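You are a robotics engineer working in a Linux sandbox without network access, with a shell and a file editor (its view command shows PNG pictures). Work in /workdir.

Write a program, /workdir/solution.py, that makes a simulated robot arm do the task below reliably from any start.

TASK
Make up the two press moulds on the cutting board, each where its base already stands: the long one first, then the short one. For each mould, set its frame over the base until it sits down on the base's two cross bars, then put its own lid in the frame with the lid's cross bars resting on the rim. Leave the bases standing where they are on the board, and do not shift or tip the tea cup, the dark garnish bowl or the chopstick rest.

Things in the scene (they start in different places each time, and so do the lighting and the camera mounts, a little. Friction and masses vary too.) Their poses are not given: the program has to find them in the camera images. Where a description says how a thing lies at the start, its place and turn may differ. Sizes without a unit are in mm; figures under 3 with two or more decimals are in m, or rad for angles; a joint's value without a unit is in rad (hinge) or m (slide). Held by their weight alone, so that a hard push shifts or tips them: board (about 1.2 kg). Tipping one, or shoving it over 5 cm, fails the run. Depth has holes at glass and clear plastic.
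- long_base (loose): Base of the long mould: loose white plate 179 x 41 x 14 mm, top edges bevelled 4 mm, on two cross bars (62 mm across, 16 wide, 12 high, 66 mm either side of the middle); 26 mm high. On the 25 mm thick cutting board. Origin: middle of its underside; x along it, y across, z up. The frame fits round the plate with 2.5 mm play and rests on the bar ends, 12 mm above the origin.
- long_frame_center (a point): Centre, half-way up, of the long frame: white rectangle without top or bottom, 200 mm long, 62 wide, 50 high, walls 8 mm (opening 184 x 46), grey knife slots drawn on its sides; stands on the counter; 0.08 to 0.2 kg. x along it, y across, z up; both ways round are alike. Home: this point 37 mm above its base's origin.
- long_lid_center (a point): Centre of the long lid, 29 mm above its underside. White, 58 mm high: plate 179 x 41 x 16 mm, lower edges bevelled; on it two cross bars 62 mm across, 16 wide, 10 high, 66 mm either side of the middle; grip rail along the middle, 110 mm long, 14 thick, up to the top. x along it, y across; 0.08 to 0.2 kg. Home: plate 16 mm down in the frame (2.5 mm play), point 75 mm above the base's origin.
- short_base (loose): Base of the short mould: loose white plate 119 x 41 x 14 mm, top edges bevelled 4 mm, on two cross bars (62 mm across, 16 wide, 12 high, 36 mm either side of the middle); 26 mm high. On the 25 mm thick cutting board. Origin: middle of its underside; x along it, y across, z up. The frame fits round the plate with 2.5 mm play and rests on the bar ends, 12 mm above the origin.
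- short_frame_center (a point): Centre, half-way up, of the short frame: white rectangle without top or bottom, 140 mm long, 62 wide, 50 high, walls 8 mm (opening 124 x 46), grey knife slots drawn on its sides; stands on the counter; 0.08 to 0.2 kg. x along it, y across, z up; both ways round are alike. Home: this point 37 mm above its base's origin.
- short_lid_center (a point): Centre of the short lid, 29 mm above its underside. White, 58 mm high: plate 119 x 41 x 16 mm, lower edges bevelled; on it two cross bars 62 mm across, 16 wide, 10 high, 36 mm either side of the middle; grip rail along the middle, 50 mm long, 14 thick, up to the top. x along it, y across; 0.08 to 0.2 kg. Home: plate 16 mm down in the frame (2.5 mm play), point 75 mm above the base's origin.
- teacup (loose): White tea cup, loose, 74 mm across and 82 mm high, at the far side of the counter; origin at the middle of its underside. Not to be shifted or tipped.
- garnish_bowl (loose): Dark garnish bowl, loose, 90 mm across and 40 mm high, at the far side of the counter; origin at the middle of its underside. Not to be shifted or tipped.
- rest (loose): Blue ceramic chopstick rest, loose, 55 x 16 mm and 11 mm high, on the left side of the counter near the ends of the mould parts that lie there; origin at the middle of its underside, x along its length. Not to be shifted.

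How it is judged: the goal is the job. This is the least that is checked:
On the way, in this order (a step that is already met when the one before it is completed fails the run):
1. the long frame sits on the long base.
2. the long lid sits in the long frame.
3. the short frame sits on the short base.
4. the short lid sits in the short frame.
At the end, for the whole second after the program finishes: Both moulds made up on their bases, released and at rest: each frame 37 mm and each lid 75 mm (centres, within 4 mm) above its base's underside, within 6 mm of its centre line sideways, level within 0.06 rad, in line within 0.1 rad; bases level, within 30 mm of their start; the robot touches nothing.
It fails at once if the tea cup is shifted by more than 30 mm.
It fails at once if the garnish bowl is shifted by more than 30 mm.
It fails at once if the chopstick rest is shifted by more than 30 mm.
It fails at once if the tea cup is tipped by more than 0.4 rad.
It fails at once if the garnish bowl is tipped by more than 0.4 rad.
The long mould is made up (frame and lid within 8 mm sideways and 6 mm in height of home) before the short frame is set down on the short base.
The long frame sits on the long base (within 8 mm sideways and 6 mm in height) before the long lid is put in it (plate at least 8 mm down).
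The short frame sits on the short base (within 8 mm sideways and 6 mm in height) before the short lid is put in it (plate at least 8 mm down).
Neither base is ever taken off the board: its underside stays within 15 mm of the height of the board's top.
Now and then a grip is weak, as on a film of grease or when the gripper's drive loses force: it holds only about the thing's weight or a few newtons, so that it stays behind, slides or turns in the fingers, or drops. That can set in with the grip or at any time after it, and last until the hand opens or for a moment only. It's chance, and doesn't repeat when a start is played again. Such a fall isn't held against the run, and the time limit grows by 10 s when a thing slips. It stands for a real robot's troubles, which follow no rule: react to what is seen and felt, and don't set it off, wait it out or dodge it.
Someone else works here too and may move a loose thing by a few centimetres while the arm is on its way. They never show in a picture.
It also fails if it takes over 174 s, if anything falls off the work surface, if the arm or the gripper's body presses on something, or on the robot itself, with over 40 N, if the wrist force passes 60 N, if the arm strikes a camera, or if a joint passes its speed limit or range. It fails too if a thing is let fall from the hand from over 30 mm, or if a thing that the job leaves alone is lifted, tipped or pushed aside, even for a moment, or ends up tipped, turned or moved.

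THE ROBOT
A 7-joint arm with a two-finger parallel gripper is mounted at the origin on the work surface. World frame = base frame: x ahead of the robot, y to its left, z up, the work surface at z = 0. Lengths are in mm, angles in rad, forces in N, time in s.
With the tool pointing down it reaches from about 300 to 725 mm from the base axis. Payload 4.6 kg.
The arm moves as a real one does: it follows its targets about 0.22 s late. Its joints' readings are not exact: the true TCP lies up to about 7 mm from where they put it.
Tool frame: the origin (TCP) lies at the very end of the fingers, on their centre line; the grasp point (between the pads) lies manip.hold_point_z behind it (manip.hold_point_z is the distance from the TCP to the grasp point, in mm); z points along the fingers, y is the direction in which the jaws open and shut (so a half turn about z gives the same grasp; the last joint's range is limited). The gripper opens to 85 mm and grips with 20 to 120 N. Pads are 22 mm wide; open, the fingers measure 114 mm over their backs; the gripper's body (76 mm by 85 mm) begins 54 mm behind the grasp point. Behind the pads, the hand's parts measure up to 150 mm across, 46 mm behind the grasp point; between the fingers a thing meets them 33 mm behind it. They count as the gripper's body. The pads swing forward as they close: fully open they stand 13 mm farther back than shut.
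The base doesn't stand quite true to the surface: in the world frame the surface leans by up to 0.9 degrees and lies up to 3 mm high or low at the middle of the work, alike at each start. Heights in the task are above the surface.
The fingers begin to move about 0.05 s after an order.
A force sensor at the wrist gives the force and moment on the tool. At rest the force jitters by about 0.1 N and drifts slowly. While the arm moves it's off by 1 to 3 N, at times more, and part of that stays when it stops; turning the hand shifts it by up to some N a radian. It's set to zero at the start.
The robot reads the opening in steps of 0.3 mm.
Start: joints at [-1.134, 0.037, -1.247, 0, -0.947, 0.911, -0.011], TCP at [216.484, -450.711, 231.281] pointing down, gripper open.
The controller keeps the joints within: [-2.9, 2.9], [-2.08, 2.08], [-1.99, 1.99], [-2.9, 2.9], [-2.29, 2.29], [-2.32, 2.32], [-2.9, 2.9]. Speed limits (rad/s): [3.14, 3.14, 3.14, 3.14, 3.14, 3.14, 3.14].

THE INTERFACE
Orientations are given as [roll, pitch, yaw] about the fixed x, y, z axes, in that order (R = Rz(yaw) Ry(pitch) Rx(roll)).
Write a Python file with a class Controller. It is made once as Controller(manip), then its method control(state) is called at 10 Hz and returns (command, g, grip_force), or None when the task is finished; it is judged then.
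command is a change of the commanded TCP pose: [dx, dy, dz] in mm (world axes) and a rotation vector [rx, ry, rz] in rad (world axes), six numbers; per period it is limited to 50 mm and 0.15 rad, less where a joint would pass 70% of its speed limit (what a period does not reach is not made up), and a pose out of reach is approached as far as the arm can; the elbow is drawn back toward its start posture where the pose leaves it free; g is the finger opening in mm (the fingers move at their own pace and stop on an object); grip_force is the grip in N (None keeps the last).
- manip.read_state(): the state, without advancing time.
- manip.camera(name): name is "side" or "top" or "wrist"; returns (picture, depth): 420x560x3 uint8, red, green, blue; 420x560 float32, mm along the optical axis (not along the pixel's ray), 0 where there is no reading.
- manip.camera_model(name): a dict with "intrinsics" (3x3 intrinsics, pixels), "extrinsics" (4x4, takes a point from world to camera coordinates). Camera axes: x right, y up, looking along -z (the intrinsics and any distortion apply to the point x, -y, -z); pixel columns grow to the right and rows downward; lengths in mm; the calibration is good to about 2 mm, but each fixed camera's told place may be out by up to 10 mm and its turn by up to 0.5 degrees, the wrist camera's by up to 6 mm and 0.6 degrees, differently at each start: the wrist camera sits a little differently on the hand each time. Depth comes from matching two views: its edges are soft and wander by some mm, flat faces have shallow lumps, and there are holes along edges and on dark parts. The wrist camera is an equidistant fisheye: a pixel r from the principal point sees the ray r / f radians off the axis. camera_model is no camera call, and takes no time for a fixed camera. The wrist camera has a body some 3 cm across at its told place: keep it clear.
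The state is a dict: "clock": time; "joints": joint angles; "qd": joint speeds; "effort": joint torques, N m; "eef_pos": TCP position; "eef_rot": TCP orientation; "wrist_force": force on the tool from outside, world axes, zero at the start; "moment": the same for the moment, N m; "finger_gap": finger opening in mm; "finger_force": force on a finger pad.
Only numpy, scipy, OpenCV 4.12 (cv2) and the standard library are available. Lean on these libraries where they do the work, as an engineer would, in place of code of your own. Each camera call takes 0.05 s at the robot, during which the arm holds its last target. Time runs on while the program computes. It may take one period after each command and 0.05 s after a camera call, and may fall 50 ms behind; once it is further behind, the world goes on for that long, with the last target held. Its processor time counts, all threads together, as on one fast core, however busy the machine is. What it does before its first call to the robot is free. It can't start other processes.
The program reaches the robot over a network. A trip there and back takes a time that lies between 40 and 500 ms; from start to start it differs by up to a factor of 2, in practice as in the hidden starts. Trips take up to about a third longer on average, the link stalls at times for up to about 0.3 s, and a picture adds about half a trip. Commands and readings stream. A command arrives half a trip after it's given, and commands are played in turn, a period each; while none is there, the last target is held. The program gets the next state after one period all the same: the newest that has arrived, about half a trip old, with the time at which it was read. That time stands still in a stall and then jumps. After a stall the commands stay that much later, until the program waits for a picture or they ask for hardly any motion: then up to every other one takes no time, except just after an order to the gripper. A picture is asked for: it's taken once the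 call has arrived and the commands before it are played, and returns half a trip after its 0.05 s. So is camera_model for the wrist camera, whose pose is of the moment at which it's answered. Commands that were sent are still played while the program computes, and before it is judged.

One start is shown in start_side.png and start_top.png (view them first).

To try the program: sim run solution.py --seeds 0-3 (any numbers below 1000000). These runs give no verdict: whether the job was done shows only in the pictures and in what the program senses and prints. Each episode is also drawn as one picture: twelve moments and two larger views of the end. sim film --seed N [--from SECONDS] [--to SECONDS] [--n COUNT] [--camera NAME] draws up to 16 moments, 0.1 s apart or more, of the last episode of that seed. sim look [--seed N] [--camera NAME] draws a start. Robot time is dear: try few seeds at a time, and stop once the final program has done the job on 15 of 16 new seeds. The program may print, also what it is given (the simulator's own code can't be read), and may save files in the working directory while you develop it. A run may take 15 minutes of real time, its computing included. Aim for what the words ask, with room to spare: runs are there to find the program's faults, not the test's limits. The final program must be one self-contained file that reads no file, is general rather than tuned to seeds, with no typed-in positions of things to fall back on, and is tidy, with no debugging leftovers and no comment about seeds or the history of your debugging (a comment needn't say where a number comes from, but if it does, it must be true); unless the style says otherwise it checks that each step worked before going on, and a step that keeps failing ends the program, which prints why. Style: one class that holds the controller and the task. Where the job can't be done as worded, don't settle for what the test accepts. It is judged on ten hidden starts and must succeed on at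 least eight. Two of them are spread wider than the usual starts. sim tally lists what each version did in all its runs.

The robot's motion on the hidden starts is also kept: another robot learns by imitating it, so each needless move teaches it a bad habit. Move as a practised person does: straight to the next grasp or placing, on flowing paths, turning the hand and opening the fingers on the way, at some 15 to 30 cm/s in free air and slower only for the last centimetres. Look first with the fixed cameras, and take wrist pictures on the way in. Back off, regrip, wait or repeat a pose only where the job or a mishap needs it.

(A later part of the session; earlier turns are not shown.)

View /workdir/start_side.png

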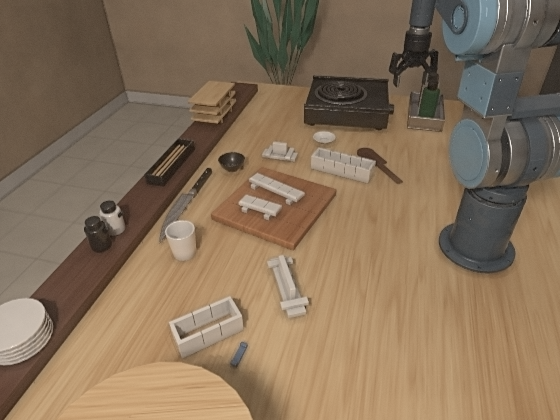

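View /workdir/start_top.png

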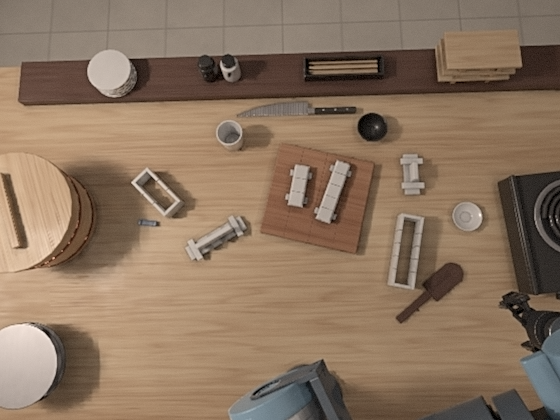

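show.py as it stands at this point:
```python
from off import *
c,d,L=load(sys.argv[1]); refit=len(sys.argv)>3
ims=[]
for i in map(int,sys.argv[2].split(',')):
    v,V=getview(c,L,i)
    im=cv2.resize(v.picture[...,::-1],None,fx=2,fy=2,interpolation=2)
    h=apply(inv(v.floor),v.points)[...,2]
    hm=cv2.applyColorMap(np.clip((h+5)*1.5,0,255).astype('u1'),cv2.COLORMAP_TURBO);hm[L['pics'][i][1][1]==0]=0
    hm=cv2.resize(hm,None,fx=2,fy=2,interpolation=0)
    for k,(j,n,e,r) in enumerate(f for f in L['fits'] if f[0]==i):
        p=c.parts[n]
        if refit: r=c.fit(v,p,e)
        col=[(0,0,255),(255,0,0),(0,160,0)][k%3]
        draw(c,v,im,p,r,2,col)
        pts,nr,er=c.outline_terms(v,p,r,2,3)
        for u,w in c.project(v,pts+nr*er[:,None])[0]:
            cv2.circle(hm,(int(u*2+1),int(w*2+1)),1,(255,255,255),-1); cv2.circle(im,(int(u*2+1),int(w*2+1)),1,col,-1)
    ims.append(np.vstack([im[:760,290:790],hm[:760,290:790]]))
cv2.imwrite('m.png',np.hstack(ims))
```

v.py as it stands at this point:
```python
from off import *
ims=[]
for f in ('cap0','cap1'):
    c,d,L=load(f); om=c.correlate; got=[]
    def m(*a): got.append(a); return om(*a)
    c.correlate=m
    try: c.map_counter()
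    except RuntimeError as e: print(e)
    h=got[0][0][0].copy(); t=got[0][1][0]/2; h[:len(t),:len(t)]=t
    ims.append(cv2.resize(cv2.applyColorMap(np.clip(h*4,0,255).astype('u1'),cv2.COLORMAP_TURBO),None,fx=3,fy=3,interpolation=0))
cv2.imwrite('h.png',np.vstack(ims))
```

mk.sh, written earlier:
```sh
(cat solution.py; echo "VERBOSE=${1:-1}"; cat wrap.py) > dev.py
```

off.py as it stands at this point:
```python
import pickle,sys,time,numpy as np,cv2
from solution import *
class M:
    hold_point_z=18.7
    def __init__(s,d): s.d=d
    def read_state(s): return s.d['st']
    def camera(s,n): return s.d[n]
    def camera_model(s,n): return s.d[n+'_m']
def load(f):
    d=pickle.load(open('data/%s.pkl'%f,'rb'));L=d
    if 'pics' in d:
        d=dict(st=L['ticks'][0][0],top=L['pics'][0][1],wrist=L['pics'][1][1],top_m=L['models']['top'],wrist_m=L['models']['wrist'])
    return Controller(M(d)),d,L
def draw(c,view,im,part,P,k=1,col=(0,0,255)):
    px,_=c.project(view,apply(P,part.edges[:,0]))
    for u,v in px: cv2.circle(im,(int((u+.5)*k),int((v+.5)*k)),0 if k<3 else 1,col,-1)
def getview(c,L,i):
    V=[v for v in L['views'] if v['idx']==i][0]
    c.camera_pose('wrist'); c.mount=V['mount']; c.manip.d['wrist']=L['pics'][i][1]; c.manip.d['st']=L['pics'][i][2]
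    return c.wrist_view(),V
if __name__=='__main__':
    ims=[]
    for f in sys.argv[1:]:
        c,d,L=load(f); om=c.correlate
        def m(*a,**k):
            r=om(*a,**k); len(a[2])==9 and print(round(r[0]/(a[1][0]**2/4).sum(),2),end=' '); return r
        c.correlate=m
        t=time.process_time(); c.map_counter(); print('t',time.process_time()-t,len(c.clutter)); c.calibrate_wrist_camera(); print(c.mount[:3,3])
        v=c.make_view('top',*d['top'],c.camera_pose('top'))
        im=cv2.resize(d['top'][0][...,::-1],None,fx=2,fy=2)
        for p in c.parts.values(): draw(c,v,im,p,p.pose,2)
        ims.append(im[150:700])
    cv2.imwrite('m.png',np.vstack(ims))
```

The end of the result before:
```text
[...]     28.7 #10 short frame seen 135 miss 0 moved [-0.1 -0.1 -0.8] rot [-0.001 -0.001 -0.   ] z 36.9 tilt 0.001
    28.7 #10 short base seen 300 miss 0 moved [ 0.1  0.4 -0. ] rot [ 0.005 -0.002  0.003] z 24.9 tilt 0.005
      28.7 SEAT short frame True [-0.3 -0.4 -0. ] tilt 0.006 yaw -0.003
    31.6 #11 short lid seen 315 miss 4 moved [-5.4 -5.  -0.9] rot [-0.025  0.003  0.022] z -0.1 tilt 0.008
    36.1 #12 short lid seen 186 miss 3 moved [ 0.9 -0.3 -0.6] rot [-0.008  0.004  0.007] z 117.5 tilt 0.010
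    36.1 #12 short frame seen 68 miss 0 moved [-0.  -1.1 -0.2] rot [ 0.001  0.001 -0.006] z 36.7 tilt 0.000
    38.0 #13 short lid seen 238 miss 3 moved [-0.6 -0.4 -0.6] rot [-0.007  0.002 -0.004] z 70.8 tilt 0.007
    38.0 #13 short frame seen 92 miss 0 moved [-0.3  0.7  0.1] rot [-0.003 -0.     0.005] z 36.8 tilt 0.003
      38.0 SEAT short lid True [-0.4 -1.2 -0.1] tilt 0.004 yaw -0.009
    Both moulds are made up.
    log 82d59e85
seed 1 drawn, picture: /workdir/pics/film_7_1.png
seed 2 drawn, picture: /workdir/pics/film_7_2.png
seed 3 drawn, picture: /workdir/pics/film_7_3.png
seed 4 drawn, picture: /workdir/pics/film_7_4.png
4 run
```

```bash
cd /workdir; sh mk.sh 0; sim run dev.py --seeds 5-12 | grep -v drawn
```

```bash
cd /workdir; cat > syn.py <<'E'
from off import *
rng=np.random.default_rng(1)
c,d,L=load('ba73d7b5')
def render(c,base,part,P):
    o=apply(inv(P),base.camera[:3,3]); D=base.lens.rays@(P[:3,:3].T@base.camera[:3,:3]).T
    z=base.depth.copy(); z[z==0]=1e4; pic=base.picture.copy()
    for b in part.boxes:
        t0=(b[:,0]-o)/D;t1=(b[:,1]-o)/D;n=np.minimum(t0,t1).max(-1);f=np.maximum(t0,t1).min(-1)
        h=(n<f)&(n<z);z[h]=n[h];pic[h]=(190,186,178)
    z=cv2.GaussianBlur(z,(0,0),.6)+rng.normal(0,.25,z.shape); z[z>900]=0
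    return pic,z.astype('f4')
ok=0;N=40
for k in range(N):
    v,V=getview(c,L,2)
    for n,(p,s,a) in V['poses'].items(): c.parts[n].pose=p
    c.locate(v,c.parts['long frame'])
    name=['short frame','long lid','short lid'][k%3]; part=c.parts[name]
    roll=rng.choice([0,0.3,.85,np.pi/2,2.2]); 
    P=pose(rotvec=(0,0,rng.uniform(0,6.3)))@pose(rotvec=(0,rng.choice([0,0.25]),0))@pose(rotvec=(roll,0,0))
    w=apply(P,part.points); ctr=apply(v.tool,np.array([40,rng.choice([-1,1])*135,0]))
    P=pose((ctr[0]-w[:,0].mean(),ctr[1]-w[:,1].mean(),-w[:,2].min()+apply(v.floor,ctr*(1,1,0))[2]))@P
    c.manip.d['wrist']=render(c,v,part,P); v=c.wrist_view()
    part.pose=pose((ctr[0]+20,ctr[1]-25,0),(0,0,yaw_of(P)+.3)); part.astray=True; part.sighted=True
    t=time.process_time(); a=c.locate(v,part); t1=time.process_time(); b=a or c.locate_tumbled(v,part)
    e=np.median(part.tree.query(apply(inv(P)@part.pose,part.points))[0]); e2=np.linalg.norm(apply(inv(P)@part.pose,np.array([0,0,part.height/2]))-(0,0,part.height/2))
    print(name,'%.2f'%roll,a,b,'%.1f %.1f  t %.2f %.2f'%(e,e2,t1-t,time.process_time()-t1))
E
OPENBLAS_NUM_THREADS=1 python3 syn.py
```

```text
seed 5: ran (39.41 s, 0.13 s of it while the program computed)
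  peaks (forces smoothed over 0.04 s; joint_speed as a share of its limit): {'wrist_N': 11.52, 'joint_speed': 0.3}
  printed:
      9.8 SEAT long frame True [-0.4 -0.1 -0. ] tilt 0.003 yaw 0.001
      17.7 SEAT long lid True [-0.4  0.3  0.1] tilt 0.006 yaw 0.002
      27.1 SEAT short frame True [ 0.4 -0.1  0.1] tilt 0.001 yaw -0.001
      36.8 SEAT short lid True [-0.3  0.1  0.1] tilt 0.004 yaw -0.001
    Both moulds are made up.
    log d497d7cd
seed 6: ran (43.01 s, 0.17 s of it while the program computed)
  peaks (forces smoothed over 0.04 s; joint_speed as a share of its limit): {'wrist_N': 11.1, 'joint_speed': 0.45}
  printed:
      10.4 SEAT long frame True [-0.   0.2 -0. ] tilt 0.006 yaw 0.001
      20.0 SEAT long lid True [-0.1  0.8 -0.1] tilt 0.003 yaw 0.000
      pinch grasp
      33.2 SEAT short frame True [-0.1 -2.5  0.3] tilt 0.005 yaw -0.006
      40.4 SEAT short lid True [ 0.2 -0.4 -0.1] tilt 0.004 yaw 0.000
    Both moulds are made up.
    log adeb91f5
seed 7: ran (43.79 s, 0.54 s of it while the program computed)
  peaks (forces smoothed over 0.04 s; joint_speed as a share of its limit): {'wrist_N': 12.32, 'joint_speed': 0.26}
  printed:
      8.9 SEAT long frame True [-0.4 -0.1  0.1] tilt 0.001 yaw -0.001
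      22.0 SEAT long lid True [-0.1  0.4  0.2] tilt 0.003 yaw -0.003
      31.8 SEAT short frame True [-0.3  0.4  0.2] tilt 0.002 yaw 0.006
      41.3 SEAT short lid True [ 0.2  0.1 -0.1] tilt 0.009 yaw -0.003
    Both moulds are made up.
    log a5d191e1
seed 8: ran (41.25 s, 0.34 s of it while the program computed)
  peaks (forces smoothed over 0.04 s; joint_speed as a share of its limit): {'wrist_N': 11.56, 'joint_speed': 0.27}; upsets: ['long_frame was moved 16 mm at 2.0 s']
  printed:
      9.6 SEAT long frame True [ 0.8 -0.5 -0.1] tilt 0.004 yaw -0.004
      19.4 SEAT long lid True [ 0.2 -0.9 -0.1] tilt 0.006 yaw -0.000
      29.2 SEAT short frame True [ 0.8 -0.5  0.2] tilt 0.005 yaw -0.001
      38.7 SEAT short lid True [ 0.4 -0.4 -0.1] tilt 0.002 yaw -0.002
    Both moulds are made up.
    log cdcd37f8
seed 9: ran (38.98 s, 0.4 s of it while the program computed)
  peaks (forces smoothed over 0.04 s; joint_speed as a share of its limit): {'wrist_N': 11.36, 'joint_speed': 0.24}; upsets: ['long_frame was moved 22 mm at 2.1 s']
  printed:
      9.1 SEAT long frame True [ 0.7  0.2 -0.2] tilt 0.005 yaw -0.002
      16.9 SEAT long lid True [-0.8  1.  -0. ] tilt 0.006 yaw -0.000
      26.9 SEAT short frame True [ 0.5 -0.5 -0.2] tilt 0.007 yaw 0.000
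      36.4 SEAT short lid True [ 0.5  0.4 -0.2] tilt 0.003 yaw -0.005
    Both moulds are made up.
    log 01d97fe0
seed 10: ran (42.48 s, 0.3 s of it while the program computed)
  peaks (forces smoothed over 0.04 s; joint_speed as a share of its limit): {'wrist_N': 12.78, 'joint_speed': 0.33}
  printed:
      10.6 SEAT long frame True [ 0.6 -0.4 -0.1] tilt 0.004 yaw 0.001
      20.5 SEAT long lid True [ 0.7 -0.3  0.1] tilt 0.006 yaw 0.001
      30.6 SEAT short frame True [ 0.6 -0.3 -0. ] tilt 0.006 yaw 0.004
      39.9 SEAT short lid True [ 0.7 -0.1  0. ] tilt 0.001 yaw -0.005
    Both moulds are made up.
    log 583d2bc0
seed 11: ran (40.7 s, 0.17 s of it while the program computed)
  peaks (forces smoothed over 0.04 s; joint_speed as a share of its limit): {'wrist_N': 11.83, 'joint_speed': 0.25}
  printed:
      10.7 SEAT long frame True [ 0.2 -0.7 -0.2] tilt 0.007 yaw -0.004
      20.3 SEAT long lid True [ 0.4 -0.2 -0. ] tilt 0.002 yaw 0.002
      30.0 SEAT short frame True [ 0.1 -0.9 -0.1] tilt 0.013 yaw -0.003
      38.2 SEAT short lid True [ 1.  -0.7 -0.1] tilt 0.007 yaw -0.002
    Both moulds are made up.
    log a886d8ea
seed 12: ran (41.13 s, 0.39 s of it while the program computed)
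  peaks (forces smoothed over 0.04 s; joint_speed as a share of its limit): {'wrist_N': 12.35, 'joint_speed': 0.28}
  printed:
      10.5 SEAT long frame True [-0.7 -0.1 -0.2] tilt 0.001 yaw 0.002
      20.2 SEAT long lid True [-0.1  0.7 -0.2] tilt 0.007 yaw -0.004
      28.9 SEAT short frame True [-0.1 -0.2 -0.2] tilt 0.003 yaw -0.006
      38.6 SEAT short lid True [-0.1  0.1 -0.1] tilt 0.002 yaw 0.005
    Both moulds are made up.
    log 07f673ce
8 run
```

```text
short frame 0.85 False True 0.0 0.0  t 0.19 0.10
long lid 0.00 True True 0.0 0.0  t 0.17 0.00
short lid 0.85 False True 0.0 0.0  t 0.34 0.13
short frame 1.57 False True 0.0 0.0  t 0.18 0.09
long lid 1.57 False False 23.0 37.2  t 0.40 0.14
short lid 1.57 False True 0.0 0.0  t 0.34 0.14
short frame 2.20 False True 0.0 0.0  t 0.19 0.10
long lid 2.20 False False 11.1 35.5  t 0.39 0.14
short lid 2.20 False True 0.0 0.0  t 0.34 0.13
short frame 0.85 False True 0.1 0.1  t 0.19 0.10
long lid 2.20 False True 0.0 0.0  t 0.40 0.14
short lid 0.00 False False 14.2 37.9  t 0.36 0.15
short frame 0.00 True True 0.0 0.0  t 0.09 0.00
long lid 1.57 False True 0.0 0.0  t 0.45 0.15
short lid 1.57 False True 0.0 0.0  t 0.37 0.14
short frame 1.57 False True 0.0 0.0  t 0.21 0.12
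long lid 2.20 False True 0.9 0.9  t 0.44 0.16
short lid 1.57 False True 0.0 0.0  t 0.35 0.14
short frame 1.57 False True 0.0 0.0  t 0.19 0.10
long lid 0.85 False False 20.7 44.1  t 0.43 0.19
short lid 2.20 False True 0.0 0.0  t 0.36 0.14
short frame 0.85 False False 17.6 44.2  t 0.21 0.11
long lid 1.57 False True 0.0 0.0  t 0.43 0.15
short lid 2.20 False True 0.1 0.1  t 0.38 0.14
short frame 0.85 False True 0.0 0.0  t 0.20 0.10
long lid 0.30 False True 0.0 0.0  t 0.41 0.14
short lid 0.00 True True 0.0 0.0  t 0.03 0.00
short frame 0.85 False True 0.0 0.0  t 0.28 0.15
long lid 0.30 False True 0.0 0.0  t 0.59 0.25
short lid 2.20 False True 0.0 0.0  t 0.51 0.24
short frame 0.85 False True 0.0 0.0  t 0.27 0.17
long lid 0.00 True True 0.0 0.0  t 0.04 0.00
short lid 0.85 False True 0.0 0.0  t 0.53 0.16
short frame 1.57 False True 0.1 0.1  t 0.19 0.10
long lid 0.00 False False 14.0 41.1  t 0.40 0.15
short lid 0.30 False True 0.1 0.0  t 0.36 0.14
short frame 0.30 False True 0.1 0.1  t 0.20 0.10
long lid 2.20 False False 15.1 38.3  t 0.43 0.16
short lid 0.00 True True 0.0 0.0  t 0.02 0.00
short frame 1.57 False True 0.0 0.0  t 0.20 0.10
```

```bash
cd /workdir; cat > traj.py <<'E'
from off import *
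rows=[]
for f in sys.argv[1:]:
    L=pickle.load(open('data/%s.pkl'%f,'rb'));T=L['ticks']
    t=np.array([x[0]['clock'] for x in T]);p=np.array([x[0]['eef_pos'] for x in T]);q=np.array([x[0]['joints'] for x in T])
    sp=np.r_[0,np.linalg.norm(np.diff(p,axis=0),axis=1)/np.maximum(np.diff(t),.05)]
    im=np.full((400,1900,3),255,'u1')
    def pl(y,c): cv2.polylines(im,[np.c_[t*1400/max(45,t[-1]),390-y].astype(np.int32)],False,c)
    pl(p[:,2]*1.5,(255,0,0));pl(sp,(0,0,255));pl(np.array([x[0]['finger_gap'] for x in T]),(0,150,0));pl(q[:,6]*50+200,(0,0,0));pl(np.array([x[0]['wrist_force'][2] for x in T])*3+330,(200,0,200))
    for v in L['views']: x=int(L['pics'][v['idx']][2]['clock']*1400/max(45,t[-1]));cv2.line(im,(x,0),(x,400),(190,190,190));cv2.putText(im,str(v['idx']),(x,12),0,.4,(0,0,0))
    cv2.polylines(im,[np.c_[1650-p[:,1]*.48,420-p[:,0]*.5].astype(np.int32)],False,(0,0,0))
    rows.append(im); print(f,np.abs(q).max(0).round(2),[(j,n) for j,n,_,_ in L['fits']] if len(L['views'])!=12 else '', L['views'][0]['mount'][:3,3].round(1))
cv2.imwrite('m.png',np.vstack(rows))
E
python3 traj.py adeb91f5 a5d191e1 ba73d7b5 583d2bc0; cp m.png m2.png; python3 show.py adeb91f5 8,9,10,11
```

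View /workdir/m2.png

View /workdir/m.png

```text
adeb91f5 [1.13 0.77 1.62 0.02 1.19 1.09 2.28] [(2, 'long frame'), (3, 'long frame'), (3, 'long base'), (4, 'long frame'), (4, 'long base'), (4, 'short base'), (5, 'long lid'), (6, 'long lid'), (6, 'long frame'), (7, 'long lid'), (7, 'long frame'), (8, 'short frame'), (9, 'short frame'), (10, 'short frame'), (10, 'short base'), (11, 'short frame'), (11, 'short base'), (12, 'short lid'), (13, 'short lid'), (13, 'short frame'), (14, 'short lid'), (14, 'short frame')] [  71.     8.6 -138.5]
a5d191e1 [1.13 0.75 1.7  0.01 0.98 1.06 1.78] [(2, 'long frame'), (3, 'long frame'), (3, 'long base'), (4, 'long frame'), (4, 'long base'), (4, 'short base'), (5, 'long lid'), (6, 'long lid'), (6, 'long frame'), (6, 'long frame'), (7, 'long base'), (7, 'short base'), (7, 'long frame'), (8, 'long lid'), (8, 'long frame'), (9, 'long lid'), (9, 'long frame'), (10, 'short frame'), (11, 'short frame'), (11, 'short base'), (12, 'short frame'), (12, 'short base'), (13, 'short lid'), (14, 'short lid'), (14, 'short frame'), (15, 'short lid'), (15, 'short frame')] [  71.    12.  -141.7]
ba73d7b5 [1.13 0.81 1.63 0.01 1.21 1.13 1.73]  [  73.    14.1 -141.6]
583d2bc0 [1.13 0.75 1.71 0.01 1.21 1.08 1.53]  [  74.    13.7 -145.4]
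```

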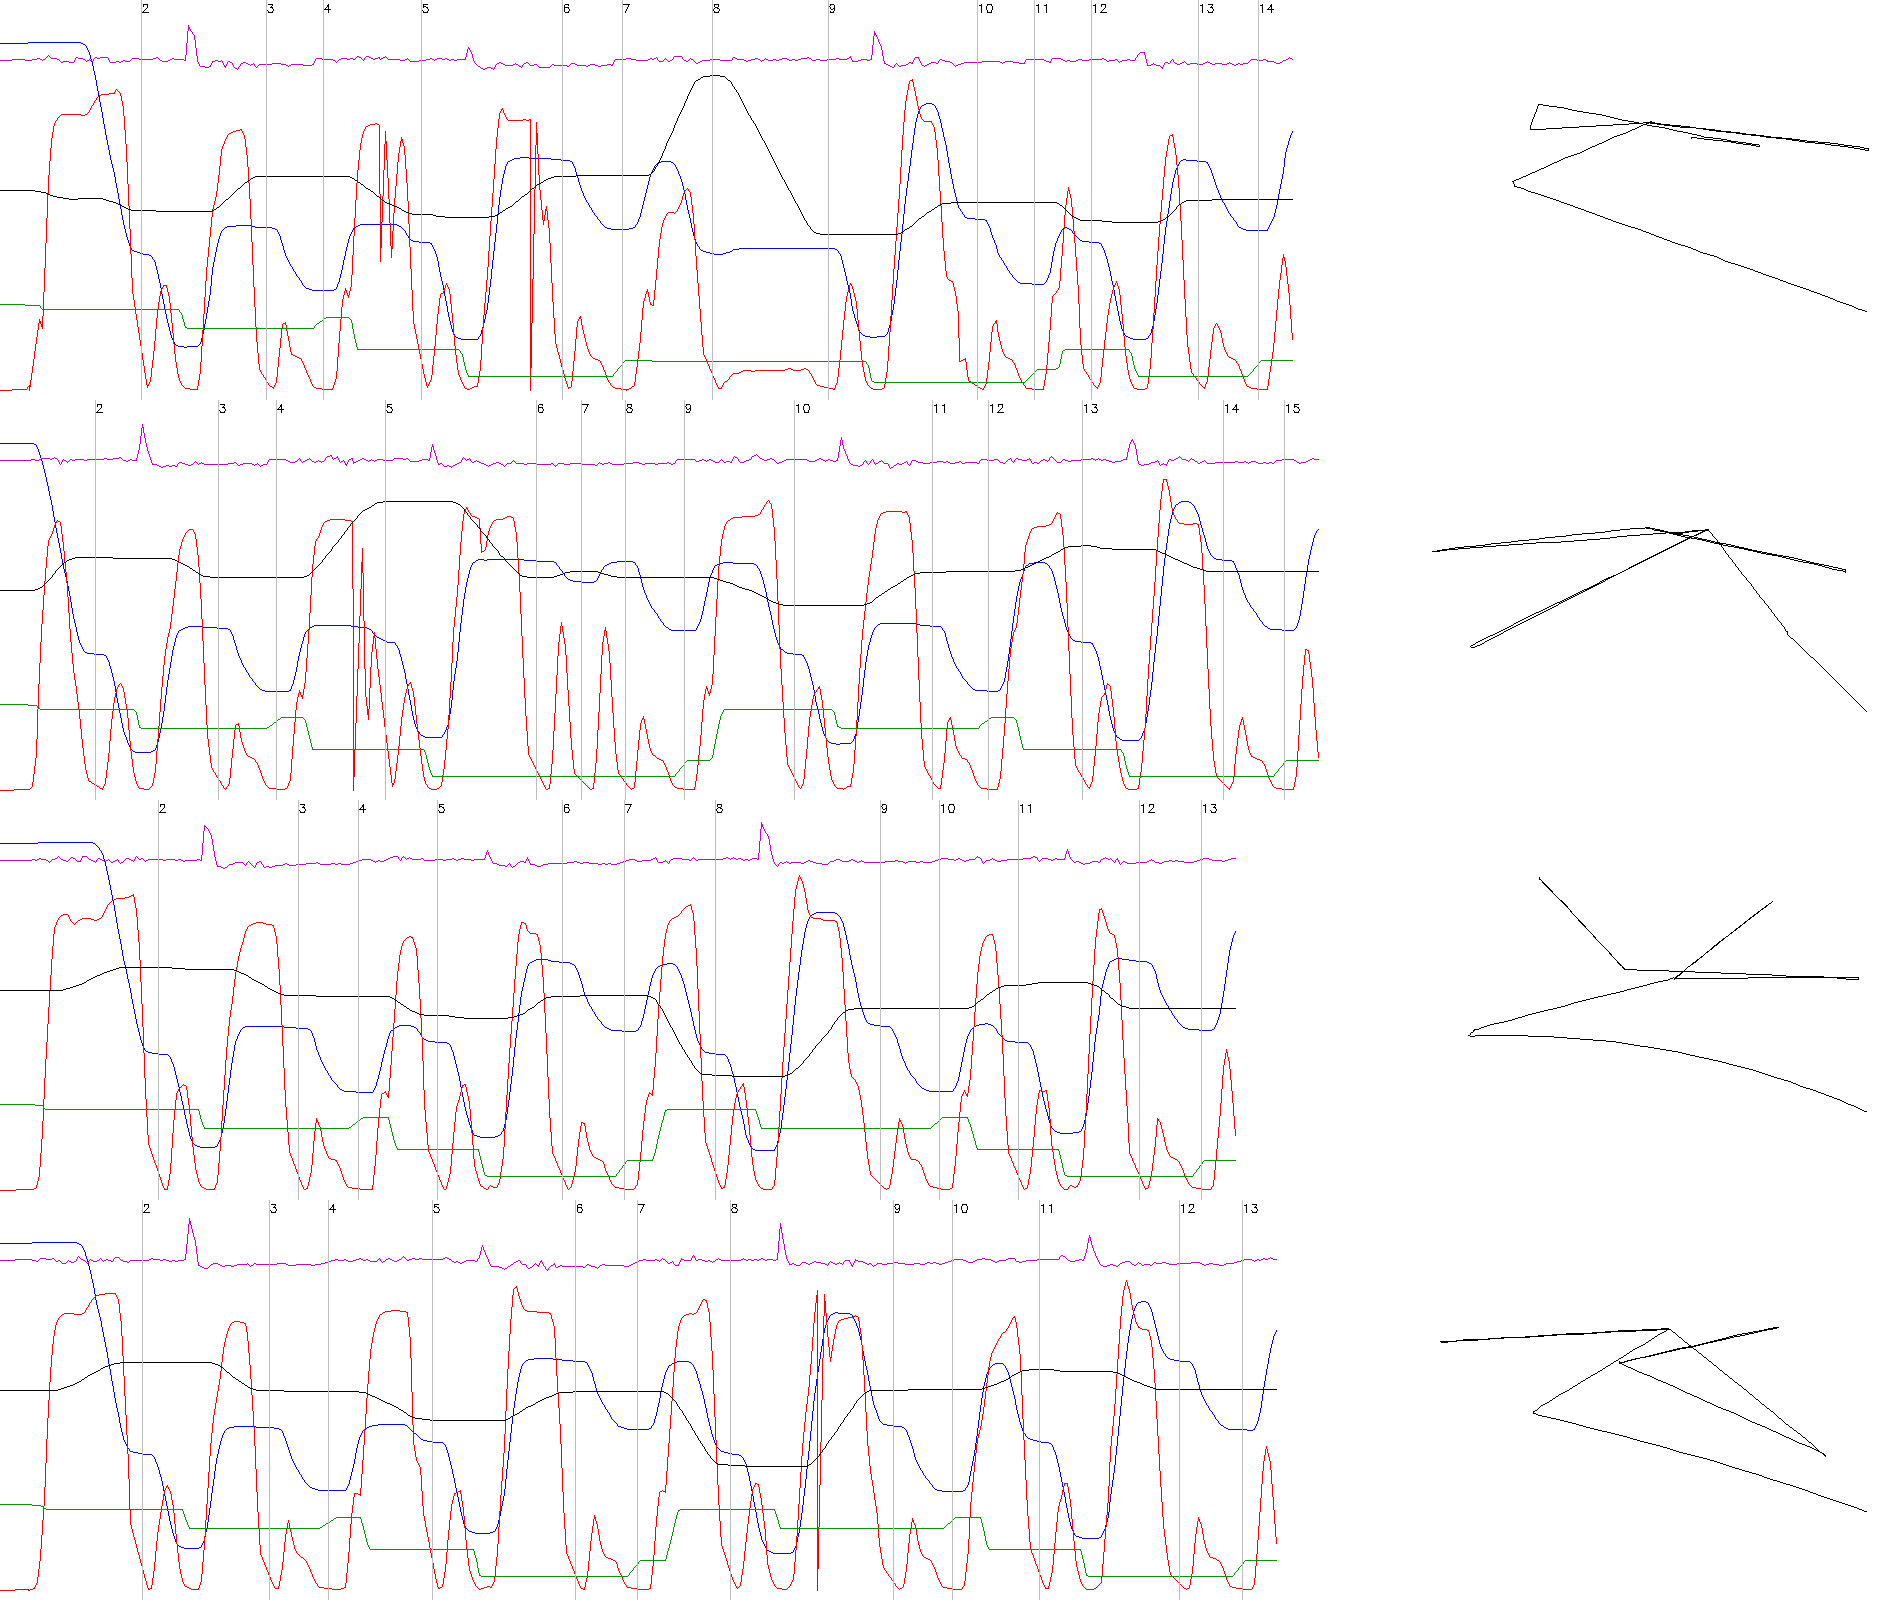

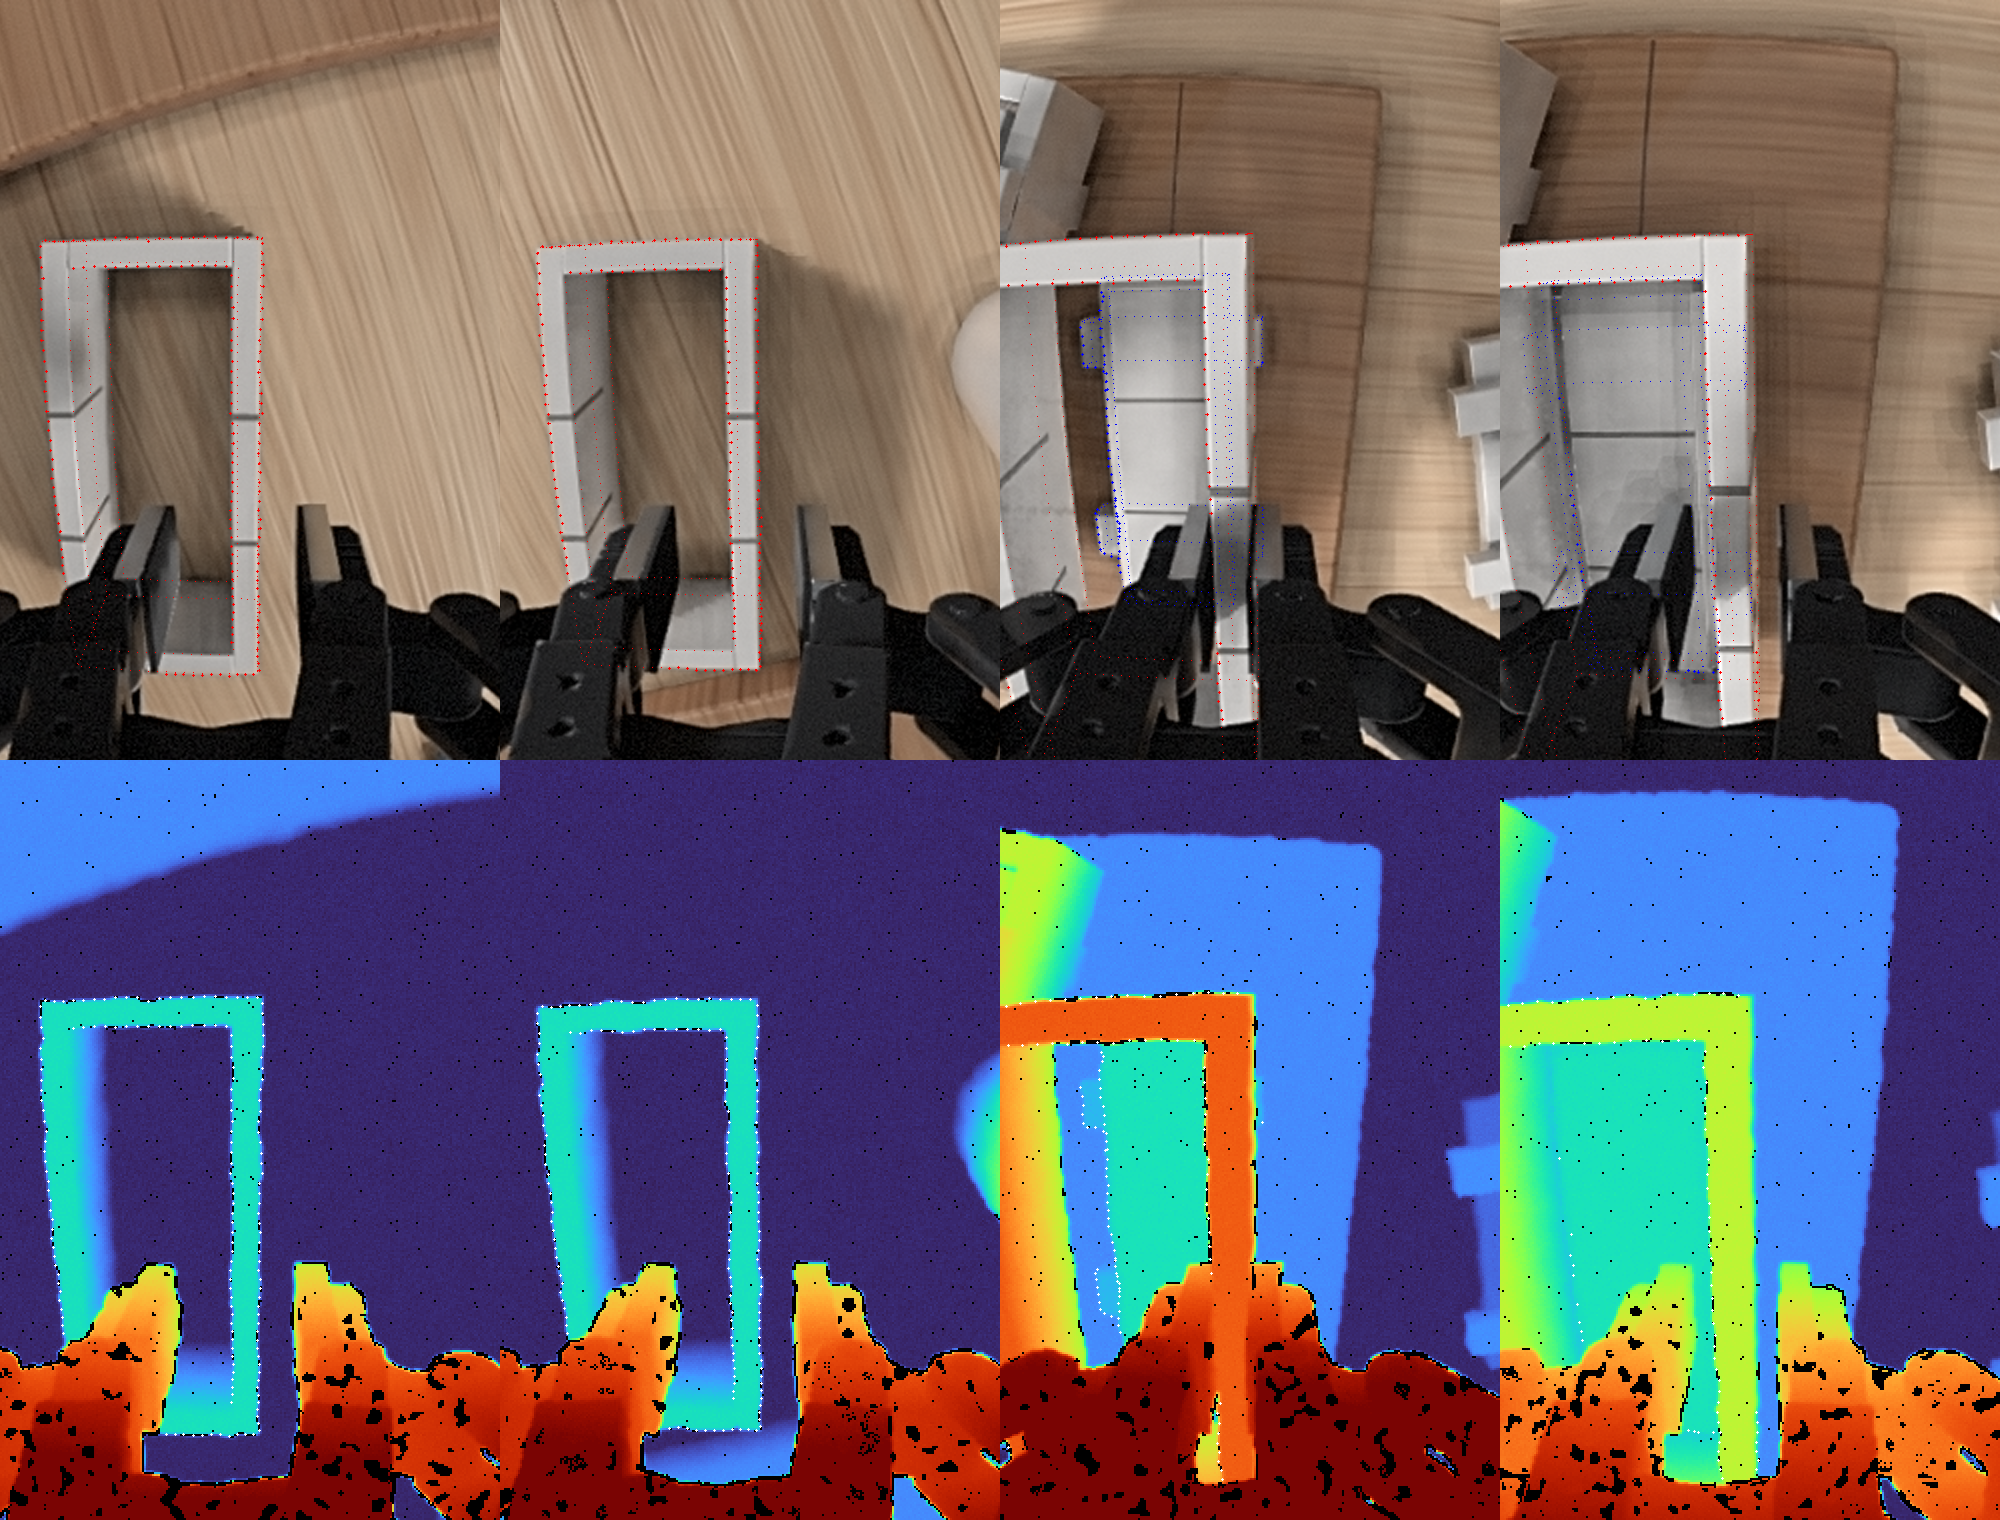

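```bash
cd /workdir; cat > v.py <<'E'
from off import *
np.set_printoptions(suppress=True,precision=3,linewidth=200)
for f,ids in (('adeb91f5',(10,11,13,14)),('a5d191e1',(4,6,7,8))):
    c,d,L=load(f)
    for i in ids:
        v,V=getview(c,L,i)
        for j,n,e,r in L['fits']:
            if j!=i: continue
            p=c.parts[n];_,nr,er=c.outline_terms(v,p,r,2,3); t=inv(v.tool)@r@HAND_DOWN
            print(i,n,r[:3,3],'in tool',t[:3,3],Rotation.from_matrix(t[:3,:3]).as_euler('xyz'),c.agreement(v,p,r,tolerance=4),((nr[abs(er)<1.5]@r[:3,:2])**2).sum(0),'rms',er.std())
E
python3 v.py; python3 show.py a5d191e1 6,7,8
```

View /workdir/m.png

```text
10 short frame [567.118 -84.413  82.412] in tool [  0.446 -27.447  31.535] [ 0.002  0.001 -0.003] (array([251]), array([0])) [34.927 46.102] rms 0.2681661019038543
10 short base [565.326 -84.953  26.019] in tool [ -2.412 -26.231  87.874] [-0.012 -0.004  0.002] (array([189]), array([0])) [ 5.048 43.854] rms 0.7638054081270212
11 short frame [564.892 -85.293  38.345] in tool [  0.035 -27.359  32.23 ] [ 0.005 -0.003 -0.005] (array([257]), array([0])) [34.935 61.6  ] rms 0.31570972854749246
11 short base [565.05  -82.742  26.077] in tool [  0.102 -29.912  44.499] [ 0.003  0.002 -0.011] (array([182]), array([3])) [2.423 8.01 ] rms 0.3208381866520869
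13 short lid [564.408 -85.261 119.071] in tool [-0.042 -0.676 33.321] [0.011 0.    0.001] (array([192]), array([2])) [19.568 45.005] rms 0.3541582590446736
13 short frame [565.931 -85.051  37.967] in tool [  0.498  -0.51  114.438] [-0.002  0.003  0.006] (array([61]), array([0])) [35.968 29.523] rms 0.3707742391906912
14 short lid [565.491 -85.696  72.155] in tool [-0.15  -0.322 34.164] [ 0.013  0.001 -0.004] (array([250]), array([3])) [22.949 63.885] rms 0.2831639816795809
14 short frame [565.817 -85.321  38.221] in tool [-0.33  -0.995 68.094] [ 0.009  0.001 -0.004] (array([117]), array([0])) [44.2   39.314] rms 0.22659166252425358
4 long frame [ 581.557 -120.139   38.343] in tool [ 0.035 -0.272 27.306] [-0.001  0.003 -3.141] (array([157]), array([0])) [19.784 79.887] rms 0.2468639089749216
4 long base [ 581.295 -120.035   26.247] in tool [-0.396 -0.193 39.397] [-0.001  0.002  3.141] (array([391]), array([0])) [13.821 95.944] rms 0.31224180790552036
4 short base [582.857   9.304  26.277] in tool [ -56.616 -116.684   39.206] [-0.008 -0.003  3.045] (array([170]), array([0])) [ 5.551 19.892] rms 0.3452345791979788
6 long lid [ 583.093 -120.506  119.379] in tool [ 2.129 -0.238 33.09 ] [-0.001  0.     3.137] (array([273]), array([0])) [54.646 80.858] rms 0.35525804890094775
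6 long frame [ 581.814 -120.651   37.963] in tool [  0.256   0.897 114.487] [-0.    -0.001 -3.138] (array([59]), array([0])) [ 2.942 43.549] rms 0.3273926984605365
6 long frame [ 581.814 -120.651   37.963] in tool [  0.256   0.897 114.487] [-0.    -0.001 -3.138] (array([59]), array([0])) [ 2.942 43.549] rms 0.3273926984605365
7 long base [ 581.747 -118.338   26.147] in tool [ 38.958  57.846 112.529] [-0.008 -0.01   3.139] (array([396]), array([0])) [ 7.815 16.564] rms 1.2238707124359878
7 short base [584.391   9.577  26.349] in tool [-15.816 -57.779 112.281] [-0.007 -0.01   3.027] (array([254]), array([0])) [ 3.487 40.557] rms 1.1295704779085929
7 long frame [ 582.407 -119.46    38.168] in tool [ 40.057  58.555 100.509] [-0.008 -0.01  -3.14 ] (array([309]), array([0])) [ 14.722 109.248] rms 0.3609305699343007
8 long lid [ 582.015 -119.395  119.153] in tool [ 2.125 -0.219 33.025] [-0.001  0.001  3.136] (array([277]), array([0])) [55.628 79.878] rms 0.31503140772887855
8 long frame [ 581.688 -120.457   38.043] in tool [  1.388   1.36  114.125] [0.    0.001 3.14 ] (array([74]), array([0])) [20.546 44.541] rms 0.3479792561536082
```

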